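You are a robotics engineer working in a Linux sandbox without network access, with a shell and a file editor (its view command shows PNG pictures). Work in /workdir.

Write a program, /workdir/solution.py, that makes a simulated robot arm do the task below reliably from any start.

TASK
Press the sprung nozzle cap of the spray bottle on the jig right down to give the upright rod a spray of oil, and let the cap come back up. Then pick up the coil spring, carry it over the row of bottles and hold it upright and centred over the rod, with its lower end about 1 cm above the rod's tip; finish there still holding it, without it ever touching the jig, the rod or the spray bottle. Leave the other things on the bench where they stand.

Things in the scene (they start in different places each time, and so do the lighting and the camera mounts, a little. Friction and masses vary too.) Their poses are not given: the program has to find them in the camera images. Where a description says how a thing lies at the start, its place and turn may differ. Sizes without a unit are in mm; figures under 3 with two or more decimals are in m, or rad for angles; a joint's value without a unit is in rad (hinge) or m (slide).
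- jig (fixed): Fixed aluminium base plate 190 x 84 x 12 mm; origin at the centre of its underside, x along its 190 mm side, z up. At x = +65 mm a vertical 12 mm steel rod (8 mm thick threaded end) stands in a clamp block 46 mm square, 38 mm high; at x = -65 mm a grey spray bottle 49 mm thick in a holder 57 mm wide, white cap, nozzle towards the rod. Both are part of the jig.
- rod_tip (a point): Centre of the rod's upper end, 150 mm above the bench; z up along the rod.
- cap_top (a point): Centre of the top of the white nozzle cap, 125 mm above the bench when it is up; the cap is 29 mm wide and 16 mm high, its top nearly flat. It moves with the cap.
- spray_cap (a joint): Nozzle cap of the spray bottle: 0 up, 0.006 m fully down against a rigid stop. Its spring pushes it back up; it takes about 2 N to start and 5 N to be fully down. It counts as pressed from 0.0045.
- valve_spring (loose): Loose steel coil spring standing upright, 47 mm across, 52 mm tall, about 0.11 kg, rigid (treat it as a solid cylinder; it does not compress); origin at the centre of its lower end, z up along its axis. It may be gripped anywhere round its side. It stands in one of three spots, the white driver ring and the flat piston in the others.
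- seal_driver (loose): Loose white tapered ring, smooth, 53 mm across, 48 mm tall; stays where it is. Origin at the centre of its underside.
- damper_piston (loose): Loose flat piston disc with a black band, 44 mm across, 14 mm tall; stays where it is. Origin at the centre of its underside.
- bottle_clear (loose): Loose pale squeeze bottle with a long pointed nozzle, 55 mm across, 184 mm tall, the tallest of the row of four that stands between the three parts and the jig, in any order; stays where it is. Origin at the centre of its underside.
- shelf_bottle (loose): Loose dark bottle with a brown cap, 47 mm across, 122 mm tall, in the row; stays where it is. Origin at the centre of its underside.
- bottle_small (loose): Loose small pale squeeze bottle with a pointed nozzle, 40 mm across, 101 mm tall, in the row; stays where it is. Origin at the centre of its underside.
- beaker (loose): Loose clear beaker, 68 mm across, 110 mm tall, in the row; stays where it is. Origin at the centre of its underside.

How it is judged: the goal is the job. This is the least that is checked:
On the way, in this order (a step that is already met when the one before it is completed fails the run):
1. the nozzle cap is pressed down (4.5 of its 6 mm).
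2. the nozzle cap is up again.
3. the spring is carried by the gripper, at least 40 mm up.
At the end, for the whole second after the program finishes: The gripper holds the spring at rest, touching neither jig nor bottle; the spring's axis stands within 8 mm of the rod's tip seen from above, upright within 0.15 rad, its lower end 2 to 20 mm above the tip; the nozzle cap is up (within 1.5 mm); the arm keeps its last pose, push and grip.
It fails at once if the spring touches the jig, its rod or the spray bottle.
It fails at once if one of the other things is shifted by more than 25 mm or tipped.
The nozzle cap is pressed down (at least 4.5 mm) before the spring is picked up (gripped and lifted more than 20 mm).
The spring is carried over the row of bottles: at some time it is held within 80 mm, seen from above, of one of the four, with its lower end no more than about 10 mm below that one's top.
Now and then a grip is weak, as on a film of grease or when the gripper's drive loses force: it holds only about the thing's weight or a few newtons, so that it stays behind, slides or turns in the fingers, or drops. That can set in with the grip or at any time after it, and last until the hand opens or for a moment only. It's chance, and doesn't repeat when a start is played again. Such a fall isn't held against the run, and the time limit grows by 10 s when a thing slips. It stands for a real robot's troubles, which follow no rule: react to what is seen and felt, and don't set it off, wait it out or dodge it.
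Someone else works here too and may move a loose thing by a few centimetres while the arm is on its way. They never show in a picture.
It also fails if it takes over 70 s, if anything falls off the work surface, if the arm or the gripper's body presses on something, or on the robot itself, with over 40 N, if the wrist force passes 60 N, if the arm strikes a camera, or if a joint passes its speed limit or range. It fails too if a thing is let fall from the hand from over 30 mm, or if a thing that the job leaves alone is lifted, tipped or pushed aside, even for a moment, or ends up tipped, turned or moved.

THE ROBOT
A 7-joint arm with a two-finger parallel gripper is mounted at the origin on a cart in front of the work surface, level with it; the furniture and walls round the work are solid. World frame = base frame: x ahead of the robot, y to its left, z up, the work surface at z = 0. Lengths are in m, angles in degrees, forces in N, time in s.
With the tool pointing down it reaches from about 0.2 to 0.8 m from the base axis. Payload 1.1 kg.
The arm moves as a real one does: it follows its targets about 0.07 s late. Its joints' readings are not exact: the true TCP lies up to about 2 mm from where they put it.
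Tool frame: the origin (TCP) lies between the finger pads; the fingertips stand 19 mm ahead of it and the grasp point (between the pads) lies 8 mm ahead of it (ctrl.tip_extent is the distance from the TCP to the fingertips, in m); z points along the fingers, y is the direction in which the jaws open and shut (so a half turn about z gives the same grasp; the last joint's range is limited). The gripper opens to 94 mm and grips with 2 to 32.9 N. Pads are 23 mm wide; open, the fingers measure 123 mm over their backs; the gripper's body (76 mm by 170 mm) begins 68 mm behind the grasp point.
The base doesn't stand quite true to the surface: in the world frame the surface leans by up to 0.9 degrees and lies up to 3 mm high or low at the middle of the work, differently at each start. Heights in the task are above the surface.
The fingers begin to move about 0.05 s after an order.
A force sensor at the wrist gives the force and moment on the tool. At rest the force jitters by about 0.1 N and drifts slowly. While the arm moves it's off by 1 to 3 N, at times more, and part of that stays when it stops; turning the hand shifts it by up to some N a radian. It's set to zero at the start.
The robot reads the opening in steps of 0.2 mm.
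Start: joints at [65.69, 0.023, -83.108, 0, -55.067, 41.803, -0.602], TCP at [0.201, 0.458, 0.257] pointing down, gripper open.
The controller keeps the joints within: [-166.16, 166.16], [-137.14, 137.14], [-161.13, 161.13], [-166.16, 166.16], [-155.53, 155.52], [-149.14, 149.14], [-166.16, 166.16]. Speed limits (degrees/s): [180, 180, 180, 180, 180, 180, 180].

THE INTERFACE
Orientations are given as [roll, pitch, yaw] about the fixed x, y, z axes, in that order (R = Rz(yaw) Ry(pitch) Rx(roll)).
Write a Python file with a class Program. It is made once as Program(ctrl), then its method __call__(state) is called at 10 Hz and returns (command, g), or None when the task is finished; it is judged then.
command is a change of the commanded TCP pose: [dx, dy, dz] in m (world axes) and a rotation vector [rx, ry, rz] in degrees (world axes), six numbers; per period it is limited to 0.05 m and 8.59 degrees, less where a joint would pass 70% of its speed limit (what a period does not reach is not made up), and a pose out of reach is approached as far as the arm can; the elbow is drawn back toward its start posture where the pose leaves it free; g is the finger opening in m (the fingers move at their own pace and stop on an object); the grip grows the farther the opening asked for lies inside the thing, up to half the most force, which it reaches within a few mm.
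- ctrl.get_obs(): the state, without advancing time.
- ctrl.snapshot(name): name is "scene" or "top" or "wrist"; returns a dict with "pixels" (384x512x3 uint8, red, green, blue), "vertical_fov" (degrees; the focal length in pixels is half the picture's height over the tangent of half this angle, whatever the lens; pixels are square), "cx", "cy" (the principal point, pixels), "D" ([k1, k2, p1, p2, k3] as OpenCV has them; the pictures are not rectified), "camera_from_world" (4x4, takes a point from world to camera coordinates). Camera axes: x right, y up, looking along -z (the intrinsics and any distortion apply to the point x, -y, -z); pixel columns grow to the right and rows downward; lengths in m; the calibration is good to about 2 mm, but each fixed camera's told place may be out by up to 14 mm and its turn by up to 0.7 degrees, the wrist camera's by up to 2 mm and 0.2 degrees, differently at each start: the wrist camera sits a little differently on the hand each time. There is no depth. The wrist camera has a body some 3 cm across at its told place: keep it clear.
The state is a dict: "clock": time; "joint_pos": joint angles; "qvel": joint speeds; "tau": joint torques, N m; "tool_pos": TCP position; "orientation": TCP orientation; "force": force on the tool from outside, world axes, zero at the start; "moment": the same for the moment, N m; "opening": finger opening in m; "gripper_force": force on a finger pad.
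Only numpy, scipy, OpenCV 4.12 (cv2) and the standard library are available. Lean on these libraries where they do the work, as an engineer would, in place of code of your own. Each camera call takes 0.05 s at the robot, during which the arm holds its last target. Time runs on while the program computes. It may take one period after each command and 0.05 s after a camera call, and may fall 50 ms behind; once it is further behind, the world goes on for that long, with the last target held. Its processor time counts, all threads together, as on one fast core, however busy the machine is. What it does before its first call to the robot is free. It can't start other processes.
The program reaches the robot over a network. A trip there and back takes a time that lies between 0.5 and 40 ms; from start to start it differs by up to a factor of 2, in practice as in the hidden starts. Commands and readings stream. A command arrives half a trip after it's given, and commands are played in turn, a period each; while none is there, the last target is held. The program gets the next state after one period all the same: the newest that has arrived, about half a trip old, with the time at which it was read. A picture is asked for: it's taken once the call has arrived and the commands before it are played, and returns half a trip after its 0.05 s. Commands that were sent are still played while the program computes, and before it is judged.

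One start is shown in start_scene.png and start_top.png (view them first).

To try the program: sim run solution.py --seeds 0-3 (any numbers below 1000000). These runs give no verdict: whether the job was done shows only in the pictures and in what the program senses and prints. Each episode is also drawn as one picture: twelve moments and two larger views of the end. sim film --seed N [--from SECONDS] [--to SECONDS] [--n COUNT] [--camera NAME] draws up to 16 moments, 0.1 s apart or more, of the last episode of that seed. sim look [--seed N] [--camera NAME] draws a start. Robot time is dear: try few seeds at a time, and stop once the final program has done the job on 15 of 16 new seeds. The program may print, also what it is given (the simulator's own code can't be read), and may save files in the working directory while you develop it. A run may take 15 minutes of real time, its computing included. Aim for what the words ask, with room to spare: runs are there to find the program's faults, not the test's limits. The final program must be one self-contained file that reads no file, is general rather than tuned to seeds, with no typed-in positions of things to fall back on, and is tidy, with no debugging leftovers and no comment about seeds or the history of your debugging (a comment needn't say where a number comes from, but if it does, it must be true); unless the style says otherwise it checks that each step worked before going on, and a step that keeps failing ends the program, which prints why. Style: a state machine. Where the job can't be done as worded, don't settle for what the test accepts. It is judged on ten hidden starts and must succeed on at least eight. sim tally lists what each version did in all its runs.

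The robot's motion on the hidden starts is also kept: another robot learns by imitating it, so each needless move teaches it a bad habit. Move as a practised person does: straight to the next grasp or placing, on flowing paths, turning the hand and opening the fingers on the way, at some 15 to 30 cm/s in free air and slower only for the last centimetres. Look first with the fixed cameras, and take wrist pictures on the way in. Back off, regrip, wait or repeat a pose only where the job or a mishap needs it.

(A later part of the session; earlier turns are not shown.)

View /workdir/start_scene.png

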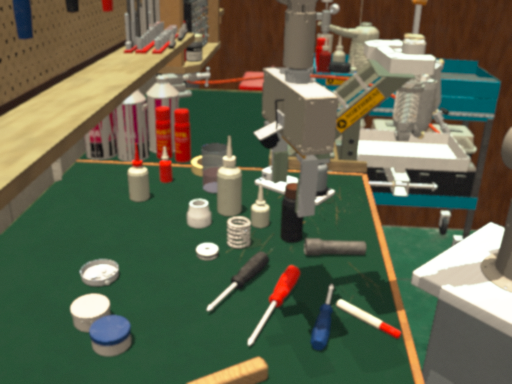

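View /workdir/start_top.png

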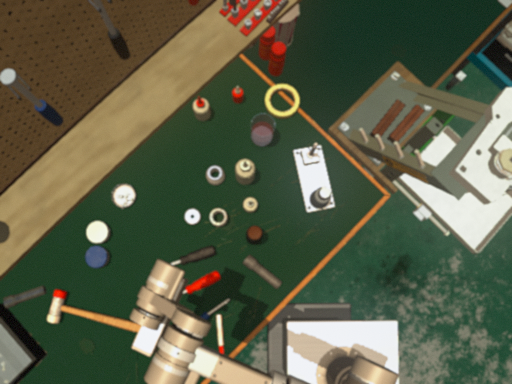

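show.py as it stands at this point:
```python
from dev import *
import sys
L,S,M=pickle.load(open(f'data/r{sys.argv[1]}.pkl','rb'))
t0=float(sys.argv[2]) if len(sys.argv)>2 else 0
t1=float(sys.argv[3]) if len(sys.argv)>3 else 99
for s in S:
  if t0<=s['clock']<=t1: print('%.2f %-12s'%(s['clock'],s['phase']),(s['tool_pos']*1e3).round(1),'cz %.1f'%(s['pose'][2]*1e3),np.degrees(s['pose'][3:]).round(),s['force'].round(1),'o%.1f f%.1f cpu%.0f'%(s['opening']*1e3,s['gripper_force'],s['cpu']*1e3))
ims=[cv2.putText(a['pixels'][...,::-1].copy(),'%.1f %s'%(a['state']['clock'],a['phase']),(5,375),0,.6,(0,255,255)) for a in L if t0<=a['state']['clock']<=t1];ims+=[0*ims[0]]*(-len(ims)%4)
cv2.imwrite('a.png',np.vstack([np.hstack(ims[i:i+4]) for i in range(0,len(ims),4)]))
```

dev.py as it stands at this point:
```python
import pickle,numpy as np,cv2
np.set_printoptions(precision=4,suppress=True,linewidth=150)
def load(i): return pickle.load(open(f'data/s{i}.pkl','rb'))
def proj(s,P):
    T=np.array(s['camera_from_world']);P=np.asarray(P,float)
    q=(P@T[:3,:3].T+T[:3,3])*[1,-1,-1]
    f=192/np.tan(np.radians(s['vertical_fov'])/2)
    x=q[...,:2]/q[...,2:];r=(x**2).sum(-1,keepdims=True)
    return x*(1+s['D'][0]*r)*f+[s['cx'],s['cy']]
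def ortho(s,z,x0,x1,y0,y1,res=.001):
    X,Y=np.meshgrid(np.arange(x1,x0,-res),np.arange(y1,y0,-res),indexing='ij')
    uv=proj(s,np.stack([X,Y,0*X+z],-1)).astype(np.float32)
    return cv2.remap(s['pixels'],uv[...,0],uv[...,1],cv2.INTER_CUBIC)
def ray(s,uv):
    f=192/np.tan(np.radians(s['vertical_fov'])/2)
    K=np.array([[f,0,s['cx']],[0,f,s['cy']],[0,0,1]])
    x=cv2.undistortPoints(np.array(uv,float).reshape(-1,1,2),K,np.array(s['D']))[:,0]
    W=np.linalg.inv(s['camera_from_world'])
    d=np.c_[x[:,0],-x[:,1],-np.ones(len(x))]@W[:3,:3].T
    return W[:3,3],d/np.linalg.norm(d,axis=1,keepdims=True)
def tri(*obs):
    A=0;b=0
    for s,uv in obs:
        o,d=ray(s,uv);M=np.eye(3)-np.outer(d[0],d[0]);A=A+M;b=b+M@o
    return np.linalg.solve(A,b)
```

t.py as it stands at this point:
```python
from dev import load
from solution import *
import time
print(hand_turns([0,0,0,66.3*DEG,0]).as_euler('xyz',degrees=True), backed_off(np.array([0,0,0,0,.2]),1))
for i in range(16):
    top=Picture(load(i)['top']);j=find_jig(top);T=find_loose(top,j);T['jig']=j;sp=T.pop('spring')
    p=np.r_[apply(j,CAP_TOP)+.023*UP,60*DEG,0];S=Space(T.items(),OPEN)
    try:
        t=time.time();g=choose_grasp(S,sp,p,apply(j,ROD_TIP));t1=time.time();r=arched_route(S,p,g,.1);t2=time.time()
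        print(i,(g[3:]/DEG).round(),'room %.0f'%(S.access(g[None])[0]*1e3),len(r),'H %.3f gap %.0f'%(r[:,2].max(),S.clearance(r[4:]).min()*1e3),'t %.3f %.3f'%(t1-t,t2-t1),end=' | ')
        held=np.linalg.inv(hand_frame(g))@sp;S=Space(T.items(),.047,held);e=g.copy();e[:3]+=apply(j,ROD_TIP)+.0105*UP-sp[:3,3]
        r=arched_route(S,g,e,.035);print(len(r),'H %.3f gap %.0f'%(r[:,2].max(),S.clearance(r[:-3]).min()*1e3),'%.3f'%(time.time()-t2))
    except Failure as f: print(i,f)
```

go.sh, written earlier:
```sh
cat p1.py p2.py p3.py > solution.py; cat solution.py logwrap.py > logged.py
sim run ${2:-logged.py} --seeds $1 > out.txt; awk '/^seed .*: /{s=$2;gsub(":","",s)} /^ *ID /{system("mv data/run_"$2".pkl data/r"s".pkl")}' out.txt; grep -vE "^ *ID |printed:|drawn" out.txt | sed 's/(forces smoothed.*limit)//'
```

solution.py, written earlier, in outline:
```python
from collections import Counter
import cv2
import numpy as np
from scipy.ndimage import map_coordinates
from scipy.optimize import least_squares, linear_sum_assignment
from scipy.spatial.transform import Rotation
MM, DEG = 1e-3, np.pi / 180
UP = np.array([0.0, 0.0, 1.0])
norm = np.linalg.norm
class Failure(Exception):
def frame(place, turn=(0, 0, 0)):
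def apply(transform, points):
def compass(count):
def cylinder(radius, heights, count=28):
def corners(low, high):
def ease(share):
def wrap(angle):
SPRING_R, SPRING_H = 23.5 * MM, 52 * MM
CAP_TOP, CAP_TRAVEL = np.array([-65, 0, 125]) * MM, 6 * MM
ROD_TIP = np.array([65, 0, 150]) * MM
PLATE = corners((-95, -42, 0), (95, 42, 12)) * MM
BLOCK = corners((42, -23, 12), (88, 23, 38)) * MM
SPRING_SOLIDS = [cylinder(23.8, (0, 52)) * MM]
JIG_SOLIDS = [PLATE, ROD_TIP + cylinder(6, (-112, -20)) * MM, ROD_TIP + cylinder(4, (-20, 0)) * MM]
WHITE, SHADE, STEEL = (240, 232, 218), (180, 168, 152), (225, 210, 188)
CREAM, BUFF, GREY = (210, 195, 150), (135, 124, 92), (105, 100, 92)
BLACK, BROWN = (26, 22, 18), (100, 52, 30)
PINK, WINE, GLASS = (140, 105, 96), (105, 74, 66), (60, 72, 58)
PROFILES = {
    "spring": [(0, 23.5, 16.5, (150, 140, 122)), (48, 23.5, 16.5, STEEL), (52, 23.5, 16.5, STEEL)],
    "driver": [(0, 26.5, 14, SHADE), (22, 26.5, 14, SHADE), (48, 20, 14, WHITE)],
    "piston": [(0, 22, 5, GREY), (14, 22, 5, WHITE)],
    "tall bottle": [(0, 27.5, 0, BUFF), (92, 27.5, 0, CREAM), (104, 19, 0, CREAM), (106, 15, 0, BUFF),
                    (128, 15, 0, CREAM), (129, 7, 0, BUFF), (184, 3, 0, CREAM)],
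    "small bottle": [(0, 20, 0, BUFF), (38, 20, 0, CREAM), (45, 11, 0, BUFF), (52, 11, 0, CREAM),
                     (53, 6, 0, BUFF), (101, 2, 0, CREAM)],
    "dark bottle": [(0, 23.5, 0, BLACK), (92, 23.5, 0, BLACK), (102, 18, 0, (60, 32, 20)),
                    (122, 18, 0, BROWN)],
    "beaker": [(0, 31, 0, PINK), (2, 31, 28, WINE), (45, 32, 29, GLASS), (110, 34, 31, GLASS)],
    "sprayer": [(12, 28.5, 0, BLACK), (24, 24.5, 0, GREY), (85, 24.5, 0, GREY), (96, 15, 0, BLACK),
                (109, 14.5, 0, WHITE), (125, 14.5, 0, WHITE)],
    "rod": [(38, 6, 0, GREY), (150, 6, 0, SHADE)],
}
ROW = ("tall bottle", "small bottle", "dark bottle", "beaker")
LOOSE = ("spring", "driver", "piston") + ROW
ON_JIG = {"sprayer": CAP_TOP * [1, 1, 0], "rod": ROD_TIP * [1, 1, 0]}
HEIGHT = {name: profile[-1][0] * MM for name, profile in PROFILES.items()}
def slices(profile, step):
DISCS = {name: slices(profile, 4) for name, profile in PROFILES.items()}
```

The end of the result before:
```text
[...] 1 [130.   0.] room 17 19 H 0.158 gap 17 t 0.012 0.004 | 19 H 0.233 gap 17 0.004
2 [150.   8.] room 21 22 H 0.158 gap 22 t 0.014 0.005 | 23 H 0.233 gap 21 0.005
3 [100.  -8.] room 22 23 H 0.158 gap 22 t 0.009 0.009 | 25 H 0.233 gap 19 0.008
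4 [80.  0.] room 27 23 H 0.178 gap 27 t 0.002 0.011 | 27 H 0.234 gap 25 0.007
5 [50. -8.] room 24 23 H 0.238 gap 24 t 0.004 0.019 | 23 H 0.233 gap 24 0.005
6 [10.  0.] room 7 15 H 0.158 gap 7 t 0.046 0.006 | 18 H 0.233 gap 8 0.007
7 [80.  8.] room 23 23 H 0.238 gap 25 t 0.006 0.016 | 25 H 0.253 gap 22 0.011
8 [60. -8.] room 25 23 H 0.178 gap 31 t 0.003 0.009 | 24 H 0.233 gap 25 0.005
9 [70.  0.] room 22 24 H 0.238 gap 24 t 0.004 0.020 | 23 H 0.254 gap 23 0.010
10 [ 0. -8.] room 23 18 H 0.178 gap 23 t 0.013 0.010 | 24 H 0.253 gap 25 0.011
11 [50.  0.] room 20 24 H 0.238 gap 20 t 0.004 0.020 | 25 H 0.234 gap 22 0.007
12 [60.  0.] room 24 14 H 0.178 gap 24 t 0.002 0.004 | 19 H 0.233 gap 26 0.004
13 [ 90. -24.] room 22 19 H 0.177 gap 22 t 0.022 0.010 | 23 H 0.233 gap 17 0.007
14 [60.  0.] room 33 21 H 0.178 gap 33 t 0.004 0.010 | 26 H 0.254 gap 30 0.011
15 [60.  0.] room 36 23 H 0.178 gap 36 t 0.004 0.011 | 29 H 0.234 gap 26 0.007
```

```bash
cd /workdir; bash go.sh 14; python3 show.py 14
```

View /workdir/a.png

```text
seed 14: ran (15.27 s, 0.15 s of it while the program computed)
  peaks : {'wrist_N': 12.5, 'joint_speed': 0.18}
1 run
0.00 go_to_cap    [200.8 457.4 256.7] cz 256.5 [66.  0.] [0. 0. 0.] o94.0 f0.0 cpu240
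0.37 go_to_cap    [200.9 457.4 256.7] cz 256.1 [66.  0.] [-0.1  0.6 -0.4] o90.7 f0.0 cpu0
0.47 go_to_cap    [204.7 455.3 257.9] cz 255.3 [66.  0.] [-0.6  0.9  0.8] o73.5 f0.0 cpu0
0.57 go_to_cap    [214.3 446.3 257.6] cz 254.4 [66.  0.] [ 0.4  0.6 -0.9] o53.5 f0.0 cpu0
0.67 go_to_cap    [229.1 431.9 256.7] cz 253.4 [66.  0.] [-1.1  1.1  0.9] o33.1 f0.0 cpu0
0.77 go_to_cap    [247.6 414.3 255.9] cz 252.3 [66.  0.] [-1.5  2.   0.6] o12.7 f0.0 cpu0
0.87 go_to_cap    [266.7 396.3 255.1] cz 251.3 [66.  0.] [-0.5  1.2 -0. ] o1.6 f0.0 cpu0
0.97 go_to_cap    [285.8 378.2 254.1] cz 250.3 [66.  0.] [-0.3  0.7 -0.1] o0.4 f0.0 cpu0
1.07 go_to_cap    [304.8 360.3 253.1] cz 249.3 [66.  0.] [-0.4  0.9 -0.7] o0.4 f0.0 cpu0
1.17 go_to_cap    [323.8 342.3 252.1] cz 248.3 [66.  0.] [-0.8 -0.8 -0.2] o0.4 f0.0 cpu0
1.27 go_to_cap    [342.3 323.9 251.7] cz 247.3 [66.  0.] [-1.1  0.9 -0.7] o0.4 f0.0 cpu0
1.37 go_to_cap    [359.6 304.6 251.4] cz 246.3 [66.  0.] [-1.1 -0.1  0.3] o0.4 f0.0 cpu0
1.47 go_to_cap    [376.7 285.4 248.4] cz 245.3 [66.  0.] [ 0.4 -1.6  0.1] o0.4 f0.0 cpu0
1.57 go_to_cap    [395.8 267.9 246.9] cz 244.2 [66.  0.] [ 0.8 -0.5 -0.9] o0.4 f0.0 cpu0
1.67 go_to_cap    [414.7 250.1 246. ] cz 243.2 [66.  0.] [ 0.5  0.3 -2. ] o0.4 f0.0 cpu0
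1.77 go_to_cap    [433.5 232.3 245.1] cz 242.1 [66.  0.] [ 1.5  0.9 -0.8] o0.4 f0.0 cpu43
1.93 go_to_cap    [453.6 213.3 243.8] cz 239.7 [66.  0.] [-2.2  1.1 -0.5] o0.4 f0.0 cpu0
2.03 go_to_cap    [471.9 197.6 243.2] cz 235.4 [66.  0.] [0.8 1.2 0.6] o0.4 f0.0 cpu1
2.13 go_to_cap    [491.1 179.6 240.3] cz 227.8 [66.  0.] [-0.9  0.3 -0.2] o0.4 f0.0 cpu0
2.23 go_to_cap    [509.8 162.1 235.1] cz 216.3 [66.  0.] [-0.3  0.4  0.5] o0.4 f0.0 cpu57
2.39 go_to_cap    [527.5 144.6 225.5] cz 200.2 [66.  0.] [-1.8  2.6  0.1] o0.4 f0.0 cpu0
2.49 go_to_cap    [540.4 134.1 214.6] cz 181.9 [66.  0.] [ 0.1  0.4 -1.2] o0.4 f0.0 cpu42
2.65 go_to_cap    [550.8 126.8 198.7] cz 167.7 [66.  0.] [-0.1  0.5  0.7] o0.4 f0.0 cpu0
2.75 go_to_cap    [551.7 124.4 182.3] cz 158.0 [66.  0.] [ 1.1 -0.8  0.1] o0.4 f0.0 cpu1
2.85 go_to_cap    [549.9 120.4 166.3] cz 153.2 [66.  0.] [-0.4  0.7 -0.5] o0.4 f0.0 cpu0
2.95 go_to_cap    [550.  116.2 157. ] cz 150.1 [66.  0.] [-1.   0.5 -0.5] o0.4 f0.0 cpu0
3.05 press        [550.8 113.1 153.1] cz 150.1 [66.  0.] [-0.9 -0.3 -1. ] o0.4 f0.0 cpu0
3.15 press        [551.1 111.9 151.2] cz 150.1 [66.  0.] [ 0.3  0.2 -0.6] o0.4 f0.0 cpu0
3.25 press        [551.1 111.9 151.1] cz 149.5 [66.  0.] [-0.   0.3 -0.4] o0.4 f0.0 cpu0
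3.35 press        [551.2 111.9 151.1] cz 148.9 [66.  0.] [ 0.   0.1 -0.2] o0.4 f0.0 cpu0
3.45 press        [551.4 111.9 151.1] cz 148.3 [66.  0.] [0.1 0.2 0.1] o0.4 f0.0 cpu0
3.55 press        [551.3 111.9 150.1] cz 147.7 [66.  0.] [ 0.2  0.1 -0.3] o0.4 f0.0 cpu0
3.65 press        [551.  111.9 148.9] cz 147.1 [66.  0.] [-0.4  0.5 -0.5] o0.4 f0.0 cpu0
3.75 press        [551.  111.9 148.2] cz 146.5 [66.  0.] [ 0.1  0.  -0.3] o0.4 f0.0 cpu0
3.85 press        [551.  111.9 147.7] cz 145.9 [66.  0.] [ 0.1  0.2 -0.4] o0.4 f0.0 cpu1
3.95 press        [551.  111.9 147.1] cz 145.3 [66.  0.] [-0.1  0.3 -0.2] o0.4 f0.0 cpu0
4.05 press        [551.  111.9 146.5] cz 144.7 [66.  0.] [ 0.   0.1 -0. ] o0.4 f0.0 cpu0
4.15 press        [551.  111.9 146. ] cz 144.1 [66.  0.] [-0.3  0.3 -0. ] o0.4 f0.0 cpu0
4.25 press        [551.  111.9 145.4] cz 143.5 [66.  0.] [-0.2  0.4  0.2] o0.4 f0.0 cpu0
4.35 press        [551.  111.9 144.8] cz 142.9 [66.  0.] [0.1 0.4 1.1] o0.4 f0.7 cpu0
4.45 press        [551.1 111.9 144.6] cz 142.3 [66.  0.] [-0.4  0.3  2. ] o0.4 f1.0 cpu0
4.55 press        [551.1 111.9 144. ] cz 141.7 [66.  0.] [-0.5  0.1  2.4] o0.4 f1.1 cpu0
4.65 press        [551.1 111.9 143.3] cz 141.1 [66.  0.] [-0.6  0.1  2.5] o0.4 f1.3 cpu0
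4.75 press        [551.1 111.9 142.7] cz 140.5 [66.  0.] [-0.7 -0.   3.1] o0.4 f1.5 cpu0
4.85 press        [551.1 111.9 142. ] cz 139.9 [66.  0.] [-0.8 -0.2  3.2] o0.4 f1.6 cpu0
4.95 press        [551.1 111.9 141.4] cz 139.3 [66.  0.] [-0.7 -0.2  3.3] o0.4 f1.8 cpu0
5.05 press        [551.1 111.9 140.8] cz 138.7 [66.  0.] [-0.8 -0.4  3.7] o0.4 f1.9 cpu0
5.15 press        [551.1 111.9 140.2] cz 138.1 [66.  0.] [-0.8 -0.3  4.2] o0.4 f2.1 cpu0
5.25 press        [551.1 111.9 139.6] cz 137.5 [66.  0.] [-0.8 -0.3  4.4] o0.4 f2.2 cpu0
5.35 press        [551.1 111.9 139. ] cz 136.9 [66.  0.] [-0.8 -0.6  4.5] o0.4 f2.4 cpu0
5.45 press        [551.1 111.9 138.6] cz 136.3 [66.  0.] [-1.7 -0.9  7.4] o0.4 f3.9 cpu0
5.55 press        [551.1 111.9 138.6] cz 135.7 [66.  0.] [-1.8 -0.9  7.2] o0.4 f3.8 cpu1
5.65 press        [551.1 111.9 138.5] cz 135.7 [66.  0.] [-2.8 -1.  11. ] o0.4 f5.9 cpu0
5.75 press        [551.1 111.9 138.5] cz 135.7 [66.  0.] [-3.1 -1.  11.6] o0.4 f6.1 cpu0
5.85 press        [551.1 111.9 138.6] cz 135.7 [66.  0.] [-3.1 -1.1 11.7] o0.4 f6.1 cpu0
5.95 press        [551.1 111.9 138.5] cz 137.7 [66.  0.] [-3.1 -1.2 11.7] o0.4 f6.1 cpu0
6.05 press        [551.1 111.9 138.5] cz 139.7 [66.  0.] [-3.2 -1.1 11.5] o0.4 f6.1 cpu0
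6.15 press        [551.1 111.9 138.5] cz 141.7 [66.  0.] [-3.1 -1.1 11.7] o0.4 f6.1 cpu0
6.25 press        [551.1 111.9 138.6] cz 143.7 [66.  0.] [-1.2 -0.8 10.6] o0.4 f5.6 cpu0
6.35 press        [551.  111.8 138.6] cz 145.7 [66.  0.] [ 1.1 -0.2  9.5] o0.4 f4.8 cpu0
6.45 press        [551.  111.8 138.9] cz 147.7 [66.  0.] [2.4 0.2 4.4] o0.4 f2.2 cpu0
6.55 press        [551.  111.8 140.1] cz 149.7 [66.  0.] [2.4 0.2 3.9] o0.4 f1.9 cpu0
6.65 press        [551.  111.8 142.5] cz 151.7 [66.  0.] [2.9 0.8 2.8] o0.4 f1.3 cpu0
6.75 go_to_spring [549.5 111.6 145.8] cz 157.5 [66.  0.] [-0.1  1.1 -0.3] o0.4 f0.0 cpu6
6.85 go_to_spring [548.8 111.4 149.6] cz 168.0 [66.  0.] [-0.4  0.4 -1.8] o0.4 f0.0 cpu0
6.95 go_to_spring [549.4 111.5 158.2] cz 173.7 [66.  0.] [-0.5  0.4 -1.5] o0.4 f0.0 cpu0
7.05 go_to_spring [550.2 113.  169.7] cz 176.7 [66.  0.] [ 0.  -0.8 -0.2] o0.4 f0.0 cpu0
7.15 go_to_spring [546.6 122.9 176.2] cz 178.6 [66.  0.] [ 1.5 -1.  -0.4] o3.8 f0.0 cpu0
7.25 go_to_spring [540.6 141.9 181.5] cz 179.6 [66.  0.] [ 0.9 -0.9 -0.9] o21.0 f0.0 cpu10
7.41 go_to_spring [530.5 167.6 184.6] cz 180.0 [66.  0.] [ 1.4 -2.1  0. ] o52.9 f0.0 cpu21
7.51 go_to_spring [519.9 189.6 184.1] cz 180.0 [66.  0.] [-0.5 -0.5  0. ] o68.9 f0.0 cpu0
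7.61 go_to_spring [509.4 214.1 184.5] cz 180.0 [66.  0.] [-1.6  1.4 -0.4] o71.7 f0.0 cpu0
7.71 go_to_spring [498.5 238.2 184.5] cz 180.0 [66.  0.] [ 1.4 -0.6 -1.4] o71.9 f0.0 cpu1
7.81 go_to_spring [486.7 261.6 184.5] cz 179.0 [66.  0.] [-0.4  1.2 -0. ] o72.1 f0.0 cpu23
7.97 go_to_spring [473.8 286.  183.8] cz 174.7 [66.  0.] [ 1.5 -0.7 -0. ] o72.1 f0.0 cpu25
8.07 go_to_spring [465.2 308.1 181.9] cz 166.3 [66.  0.] [0.3 1.9 0.1] o72.1 f0.0 cpu0
8.17 go_to_spring [455.5 332.2 176.7] cz 152.5 [66.  0.] [-0.   2.3 -0.1] o72.1 f0.0 cpu0
8.27 go_to_spring [446.1 354.2 167. ] cz 134.2 [66.  0.] [-0.5  0.7  1.7] o72.1 f0.0 cpu22
8.43 go_to_spring [438.7 375.6 151.1] cz 111.7 [66.  0.] [-0.5 -1.2  0.9] o72.1 f0.0 cpu7
8.53 go_to_spring [437.4 391.4 135.7] cz 89.3 [66.  0.] [ 0.3 -0.4  0.8] o72.1 f0.0 cpu21
8.70 go_to_spring [431.2 398.3 106.8] cz 70.7 [66.  0.] [ 0.5 -0.6  2.1] o72.1 f0.0 cpu4
8.80 go_to_spring [431.4 400.9  87.2] cz 56.2 [66.  0.] [1.2 0.1 0.7] o72.1 f0.0 cpu7
8.96 go_to_spring [429.2 399.1  65.6] cz 45.8 [66.  0.] [-0.2  0.1  0.4] o72.1 f0.0 cpu6
9.06 go_to_spring [430.6 400.3  54.9] cz 40.5 [66.  0.] [-1.1  1.4 -0.1] o72.1 f0.0 cpu0
9.16 go_to_spring [429.6 399.4  44.6] cz 37.2 [66.  0.] [ 0.2  0.1 -0.9] o72.1 f0.0 cpu0
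9.26 grip         [429.6 399.4  39.7] cz 37.2 [66.  0.] [-0.5  0.1 -0.4] o72.1 f0.0 cpu0
9.36 grip         [429.9 399.7  37.8] cz 37.2 [66.  0.] [-0.4 -0.  -0.4] o68.7 f0.0 cpu0
9.46 grip         [429.9 399.7  37.8] cz 37.2 [66.  0.] [-0.2  0.1  0. ] o51.5 f0.0 cpu0
9.56 grip         [429.9 399.7  37.8] cz 37.2 [66.  0.] [-0.3  0.1  0.5] o46.9 f16.4 cpu0
9.66 grip         [429.9 399.7  37.9] cz 37.2 [66.  0.] [-0.4  0.1  0.6] o46.9 f16.4 cpu0
9.76 grip         [429.9 399.7  37.8] cz 41.6 [66.  0.] [-0.8 -0.1  0.9] o46.9 f16.4 cpu14
9.92 grip         [430.  399.8  37.8] cz 52.8 [66.  0.] [-0.7 -0.2  0.7] o46.9 f16.4 cpu0
10.02 grip         [428.3 398.2  38.8] cz 72.3 [66.  0.] [ 0.4 -0.3 -2.9] o46.9 f16.4 cpu0
10.12 grip         [425.8 396.   50. ] cz 98.2 [66.  0.] [ 0.  -1.8 -1.6] o46.9 f16.4 cpu8
10.28 grip         [429.5 399.4  79.1] cz 124.9 [66.  0.] [-0.1  2.  -2.2] o46.9 f16.4 cpu0
10.38 grip         [428.6 398.6 103.9] cz 151.5 [66.  0.] [-1.2  0.5 -1.8] o46.9 f16.4 cpu1
10.47 grip         [429.8 399.6 132.8] cz 177.6 [66.  0.] [-0.5  0.3 -1.5] o46.9 f16.4 cpu0
10.57 grip         [430.  399.8 159.8] cz 201.2 [66.  0.] [ 1.9  0.7 -0.4] o46.9 f16.4 cpu8
10.73 grip         [432.4 398.  186.9] cz 222.0 [66.  0.] [ 0.3  0.7 -3.5] o46.9 f16.4 cpu0
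10.83 grip         [437.7 389.9 205.6] cz 237.6 [66.  0.] [ 1.  1. -1.] o46.9 f16.4 cpu0
10.93 grip         [449.1 380.3 226.7] cz 248.4 [66.  0.] [-0.5  1.6 -0.3] o46.9 f16.4 cpu0
11.03 grip         [462.8 366.7 242.5] cz 254.3 [66.  0.] [0.8 1.1 0.3] o46.9 f16.4 cpu7
11.20 grip         [480.7 347.9 255.6] cz 256.0 [66.  0.] [-1.5  1.4 -2. ] o46.9 f16.4 cpu0
11.30 grip         [496.7 329.9 259.3] cz 256.1 [66.  0.] [ 1.1 -1.   1. ] o46.9 f16.4 cpu0
11.40 grip         [514.8 309.9 260.5] cz 256.1 [66.  0.] [-0.3  0.3  0.5] o46.9 f16.4 cpu0
11.50 grip         [533.5 290.7 260.3] cz 256.1 [66.  0.] [-1.5  0.8 -1.2] o46.9 f16.4 cpu9
11.67 grip         [553.5 270.2 259.2] cz 256.1 [66.  0.] [-1.6  1.8 -0.4] o46.9 f16.4 cpu0
11.77 grip         [571.3 253.3 259.5] cz 255.8 [66.  0.] [ 0.3 -0.6 -1.9] o46.9 f16.4 cpu0
11.87 grip         [590.3 233.8 259.1] cz 254.2 [66.  0.] [-0.4  2.  -1.5] o46.9 f16.4 cpu0
11.97 grip         [609.1 214.6 258.4] cz 250.6 [66.  0.] [ 1.   0.2 -0.7] o46.9 f16.4 cpu9
12.13 grip         [628.6 194.  255.4] cz 244.2 [66.  0.] [-2.3  1.4 -1.6] o46.9 f16.4 cpu0
12.23 grip         [646.2 178.  252.4] cz 234.0 [66.  0.] [ 1.1  2.2 -1.4] o46.9 f16.4 cpu0
12.33 grip         [662.  161.7 244.3] cz 220.8 [66.  0.] [ 0.8  0.3 -0.7] o46.9 f16.4 cpu0
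12.43 grip         [671.7 150.3 232.4] cz 210.0 [66.  0.] [ 0.9 -0.2 -2.8] o46.9 f16.4 cpu7
12.59 grip         [678.3 146.2 222.1] cz 204.4 [66.  0.] [0.2 0.7 0.4] o46.9 f16.4 cpu0
12.69 grip         [677.8 146.  212.8] cz 201.1 [66.  0.] [ 0.6 -0.1 -0.6] o46.9 f16.4 cpu0
12.79 grip         [676.9 145.8 206.1] cz 201.1 [66.  0.] [-0.1  1.3 -1. ] o46.9 f16.4 cpu0
12.89 grip         [676.7 145.8 202.7] cz 201.1 [66.  0.] [ 0.1  0.7 -1.2] o46.9 f16.4 cpu1
12.99 grip         [676.9 145.9 202.4] cz 201.1 [66.  0.] [-0.2  0.8 -0.7] o46.9 f16.4 cpu0
13.09 grip         [677.  145.9 202.4] cz 201.1 [66.  0.] [-0.4  0.6 -1.1] o46.9 f16.4 cpu0
13.19 grip         [677.1 145.9 202.5] cz 201.1 [66.  0.] [-0.2  0.5 -1. ] o46.9 f16.4 cpu1
13.29 grip         [677.2 145.9 202.5] cz 201.1 [66.  0.] [-0.1  0.6 -0.9] o46.9 f16.4 cpu0
13.39 grip         [677.3 145.9 202.5] cz 201.1 [66.  0.] [-0.4  0.5 -1. ] o46.9 f16.4 cpu0
13.49 grip         [677.1 145.9 202.1] cz 201.1 [66.  0.] [-0.4  0.4 -1. ] o46.9 f16.4 cpu0
13.59 grip         [676.9 145.8 201.8] cz 201.1 [66.  0.] [-0.3  0.5 -1.2] o46.9 f16.4 cpu0
13.69 grip         [676.9 145.9 201.7] cz 201.1 [66.  0.] [-0.3  0.2 -1.2] o46.9 f16.4 cpu0
13.79 end          [677.  145.9 201.8] cz 201.1 [66.  0.] [-0.2  0.5 -1.2] o46.9 f16.4 cpu7
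```

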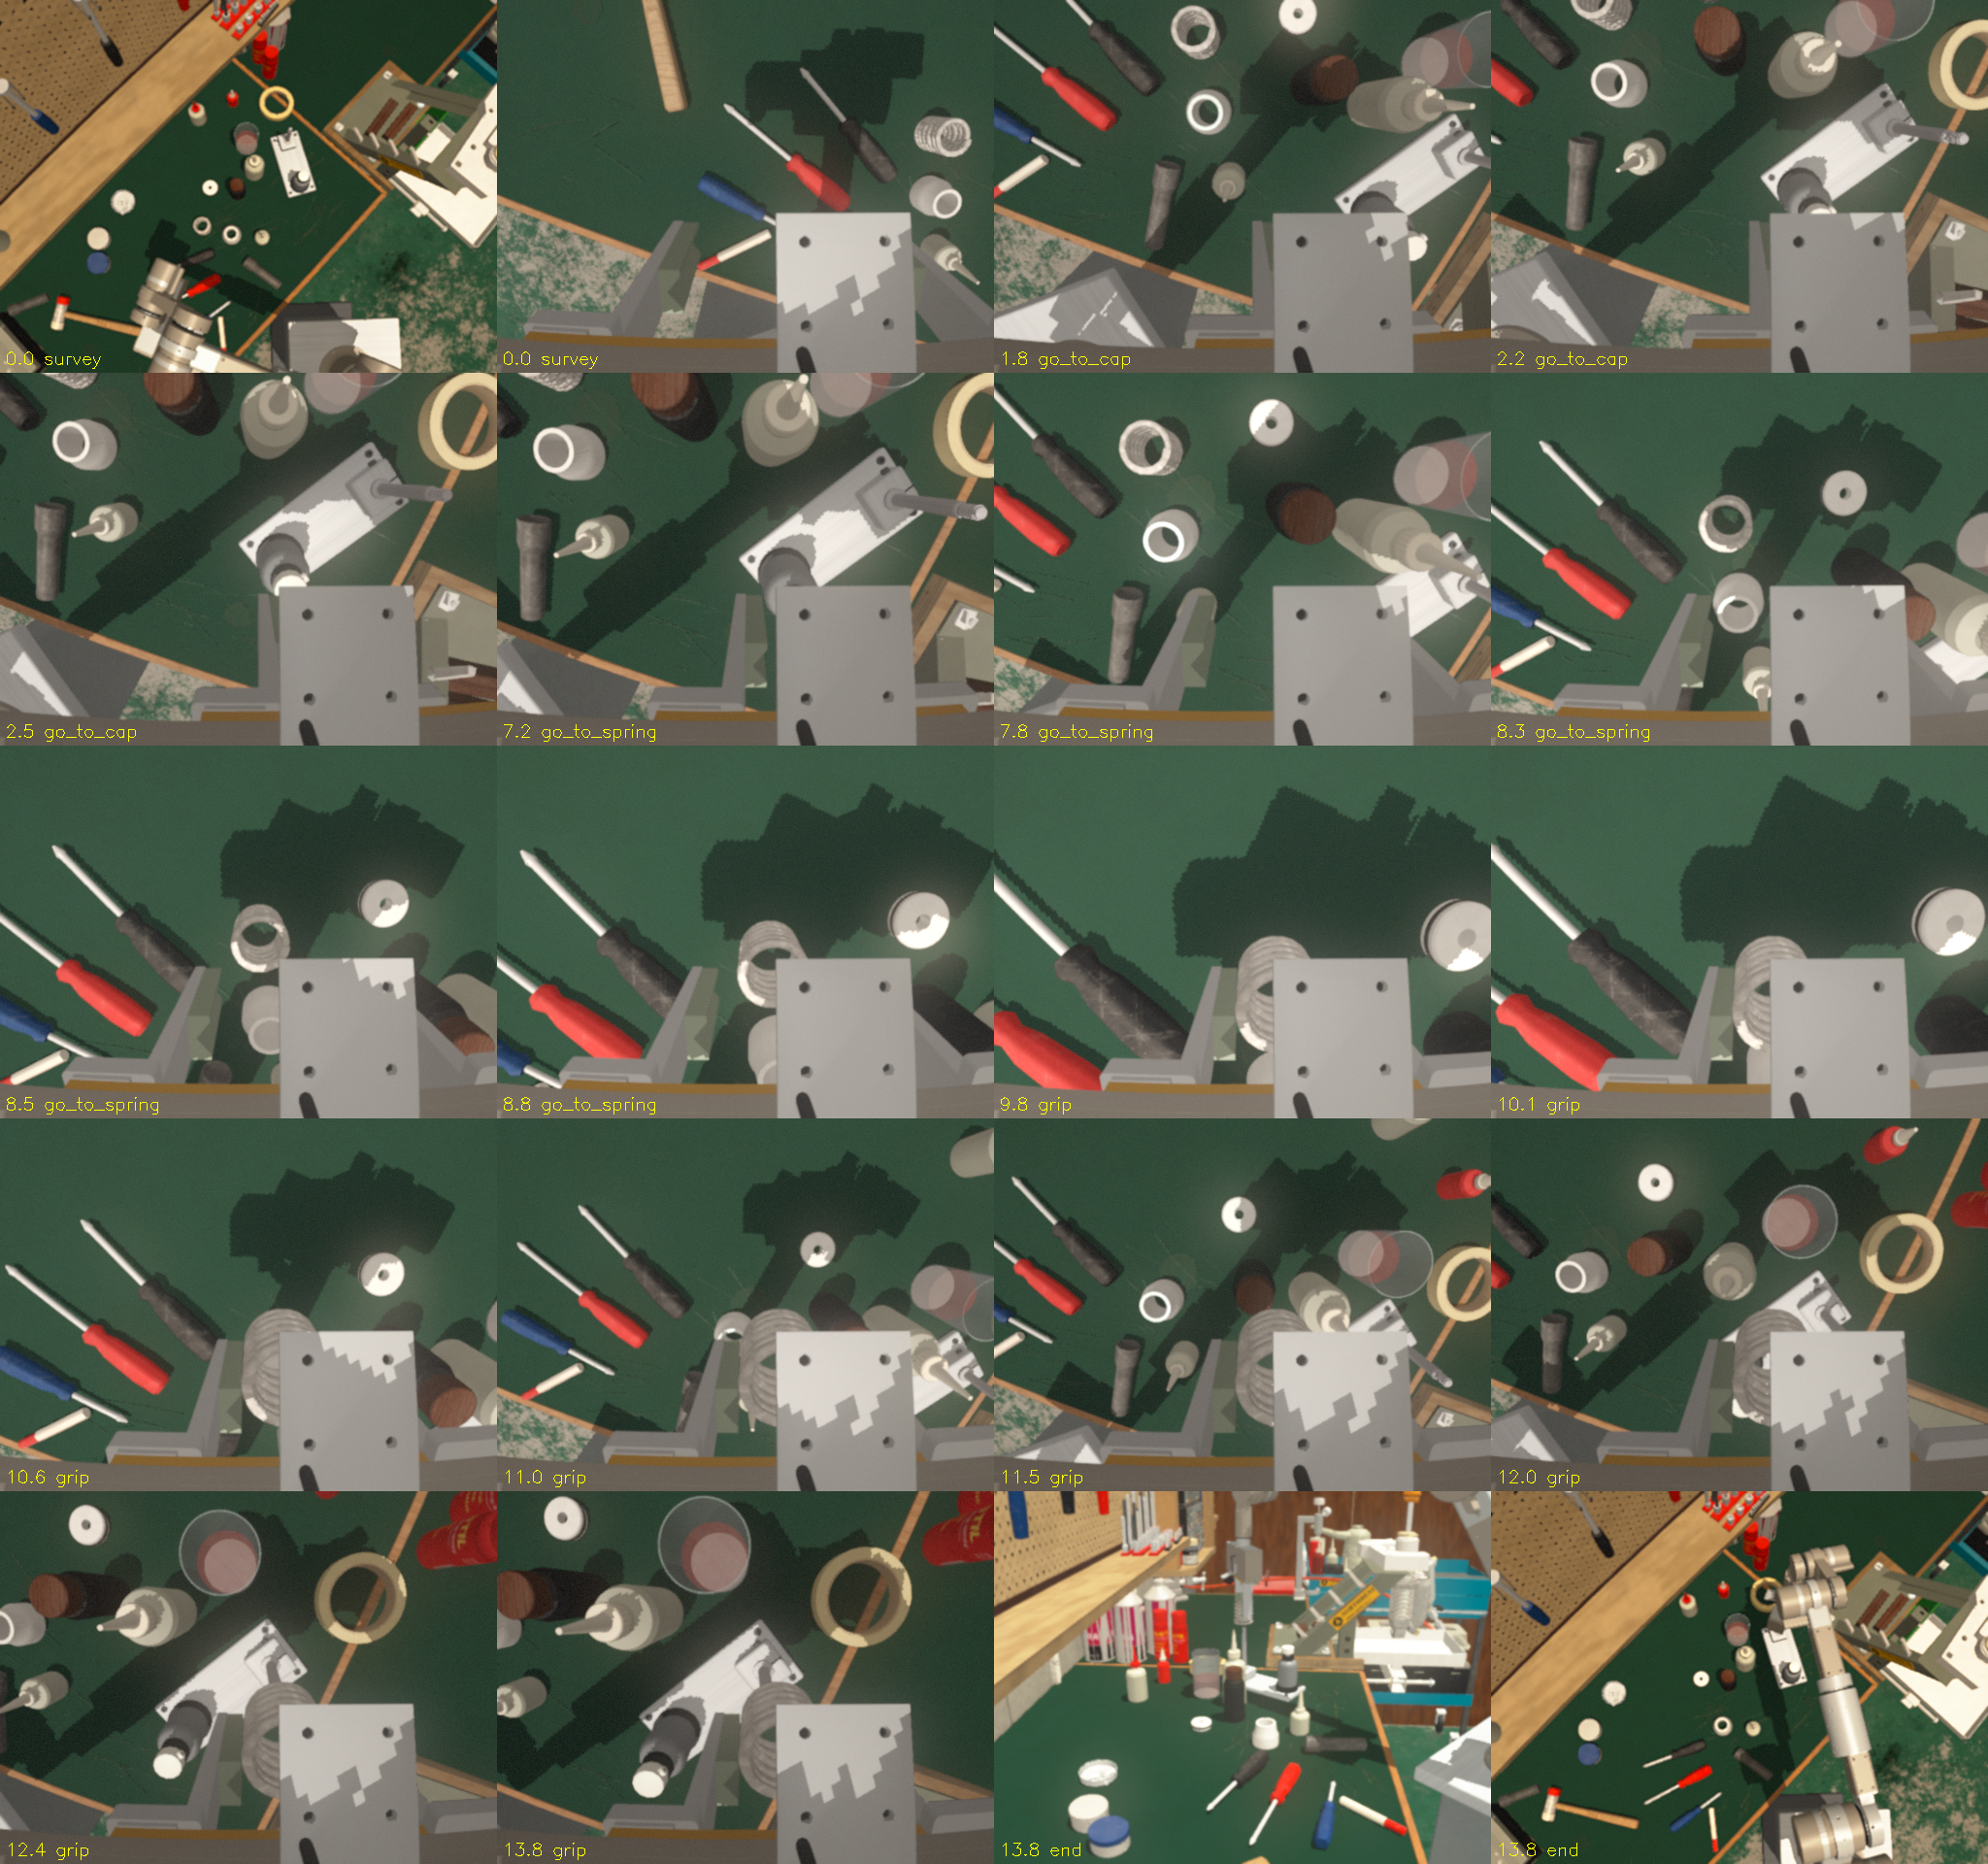

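```bash
cd /workdir; cat > t.py <<'E'
from dev import load,pickle
from solution import *
L,S,M=pickle.load(open('data/r14.pkl','rb'))
def pic(a):
    p=Picture(a)
    for solid in (BRACKET_FACE, BODY_FACE, *[corners(*box) * MM for box in finger_boxes(a['state']["opening"])]): p.hide(apply(p.camera@M,solid))
    return p
ims=[]
for k in (2,3,4):
    a=L[k];p=pic(a);m,j=matches(p,'jig',a['things']['jig'],.045,cell=3*MM)[0]
    w,o=fit_outline(p,JIG_SOLIDS,j,np.array([5 * MM, 5 * MM, 4 * MM, 0.3 * DEG, 0.3 * DEG, 2 * DEG]));print(a['things']['jig'][:3,3],m,j[:3,3],w[:3,3],o.support(w),p.bench)
    im=np.uint8(p.pixels*(.6+.4*p.clear[...,None]))
    for e in o.edges: im[int(e[1]+.5),int(e[0]+.5)]=(255,0,0)
    ims.append(cv2.resize(im[20:340,192:,::-1],None,fx=2,fy=2))
b=[]
for k in (10,12,14,17):
    p=pic(L[k]);b.append(cv2.resize(np.uint8(p.pixels*(.6+.4*p.clear[...,None]))[180:340,220:340,::-1],None,fx=4,fy=4,interpolation=cv2.INTER_CUBIC))
cv2.imwrite('a.png',np.vstack([np.hstack(ims),np.hstack(b)]))
for a in L[2:]: print(a['things']['spring'][:3,3])
E
python3 t.py
```

View /workdir/a.png

```text
[0.6118 0.1426 0.    ] 0.09562481939792633 [0.6148 0.1246 0.    ] [ 0.6193  0.1415 -0.0009] 8 [50. 72. 55.]
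[0.6118 0.1426 0.    ] 0.08640101552009583 [0.6118 0.1246 0.    ] [0.614  0.1269 0.0024] 30 [51. 73. 56.]
[0.6118 0.1426 0.    ] 0.09742489457130432 [0.6118 0.1246 0.    ] [0.6137 0.1274 0.002 ] 40 [51. 74. 57.]
[0.4256 0.4139 0.    ]
[0.4256 0.4139 0.    ]
[0.4256 0.4139 0.    ]
[0.4275 0.3987 0.002 ]
[0.4275 0.3987 0.002 ]
[ 0.4294  0.3996 -0.0025]
[ 0.4299  0.3992 -0.001 ]
[ 0.43    0.3992 -0.0008]
[ 0.43    0.3992 -0.0008]
[ 0.43    0.3992 -0.0008]
[ 0.43    0.3992 -0.0008]
[ 0.43    0.3992 -0.0008]
[ 0.43    0.3992 -0.0008]
[ 0.43    0.3992 -0.0008]
[ 0.43    0.3992 -0.0008]
[ 0.43    0.3992 -0.0008]
[ 0.43    0.3992 -0.0008]
[ 0.43    0.3992 -0.0008]
```

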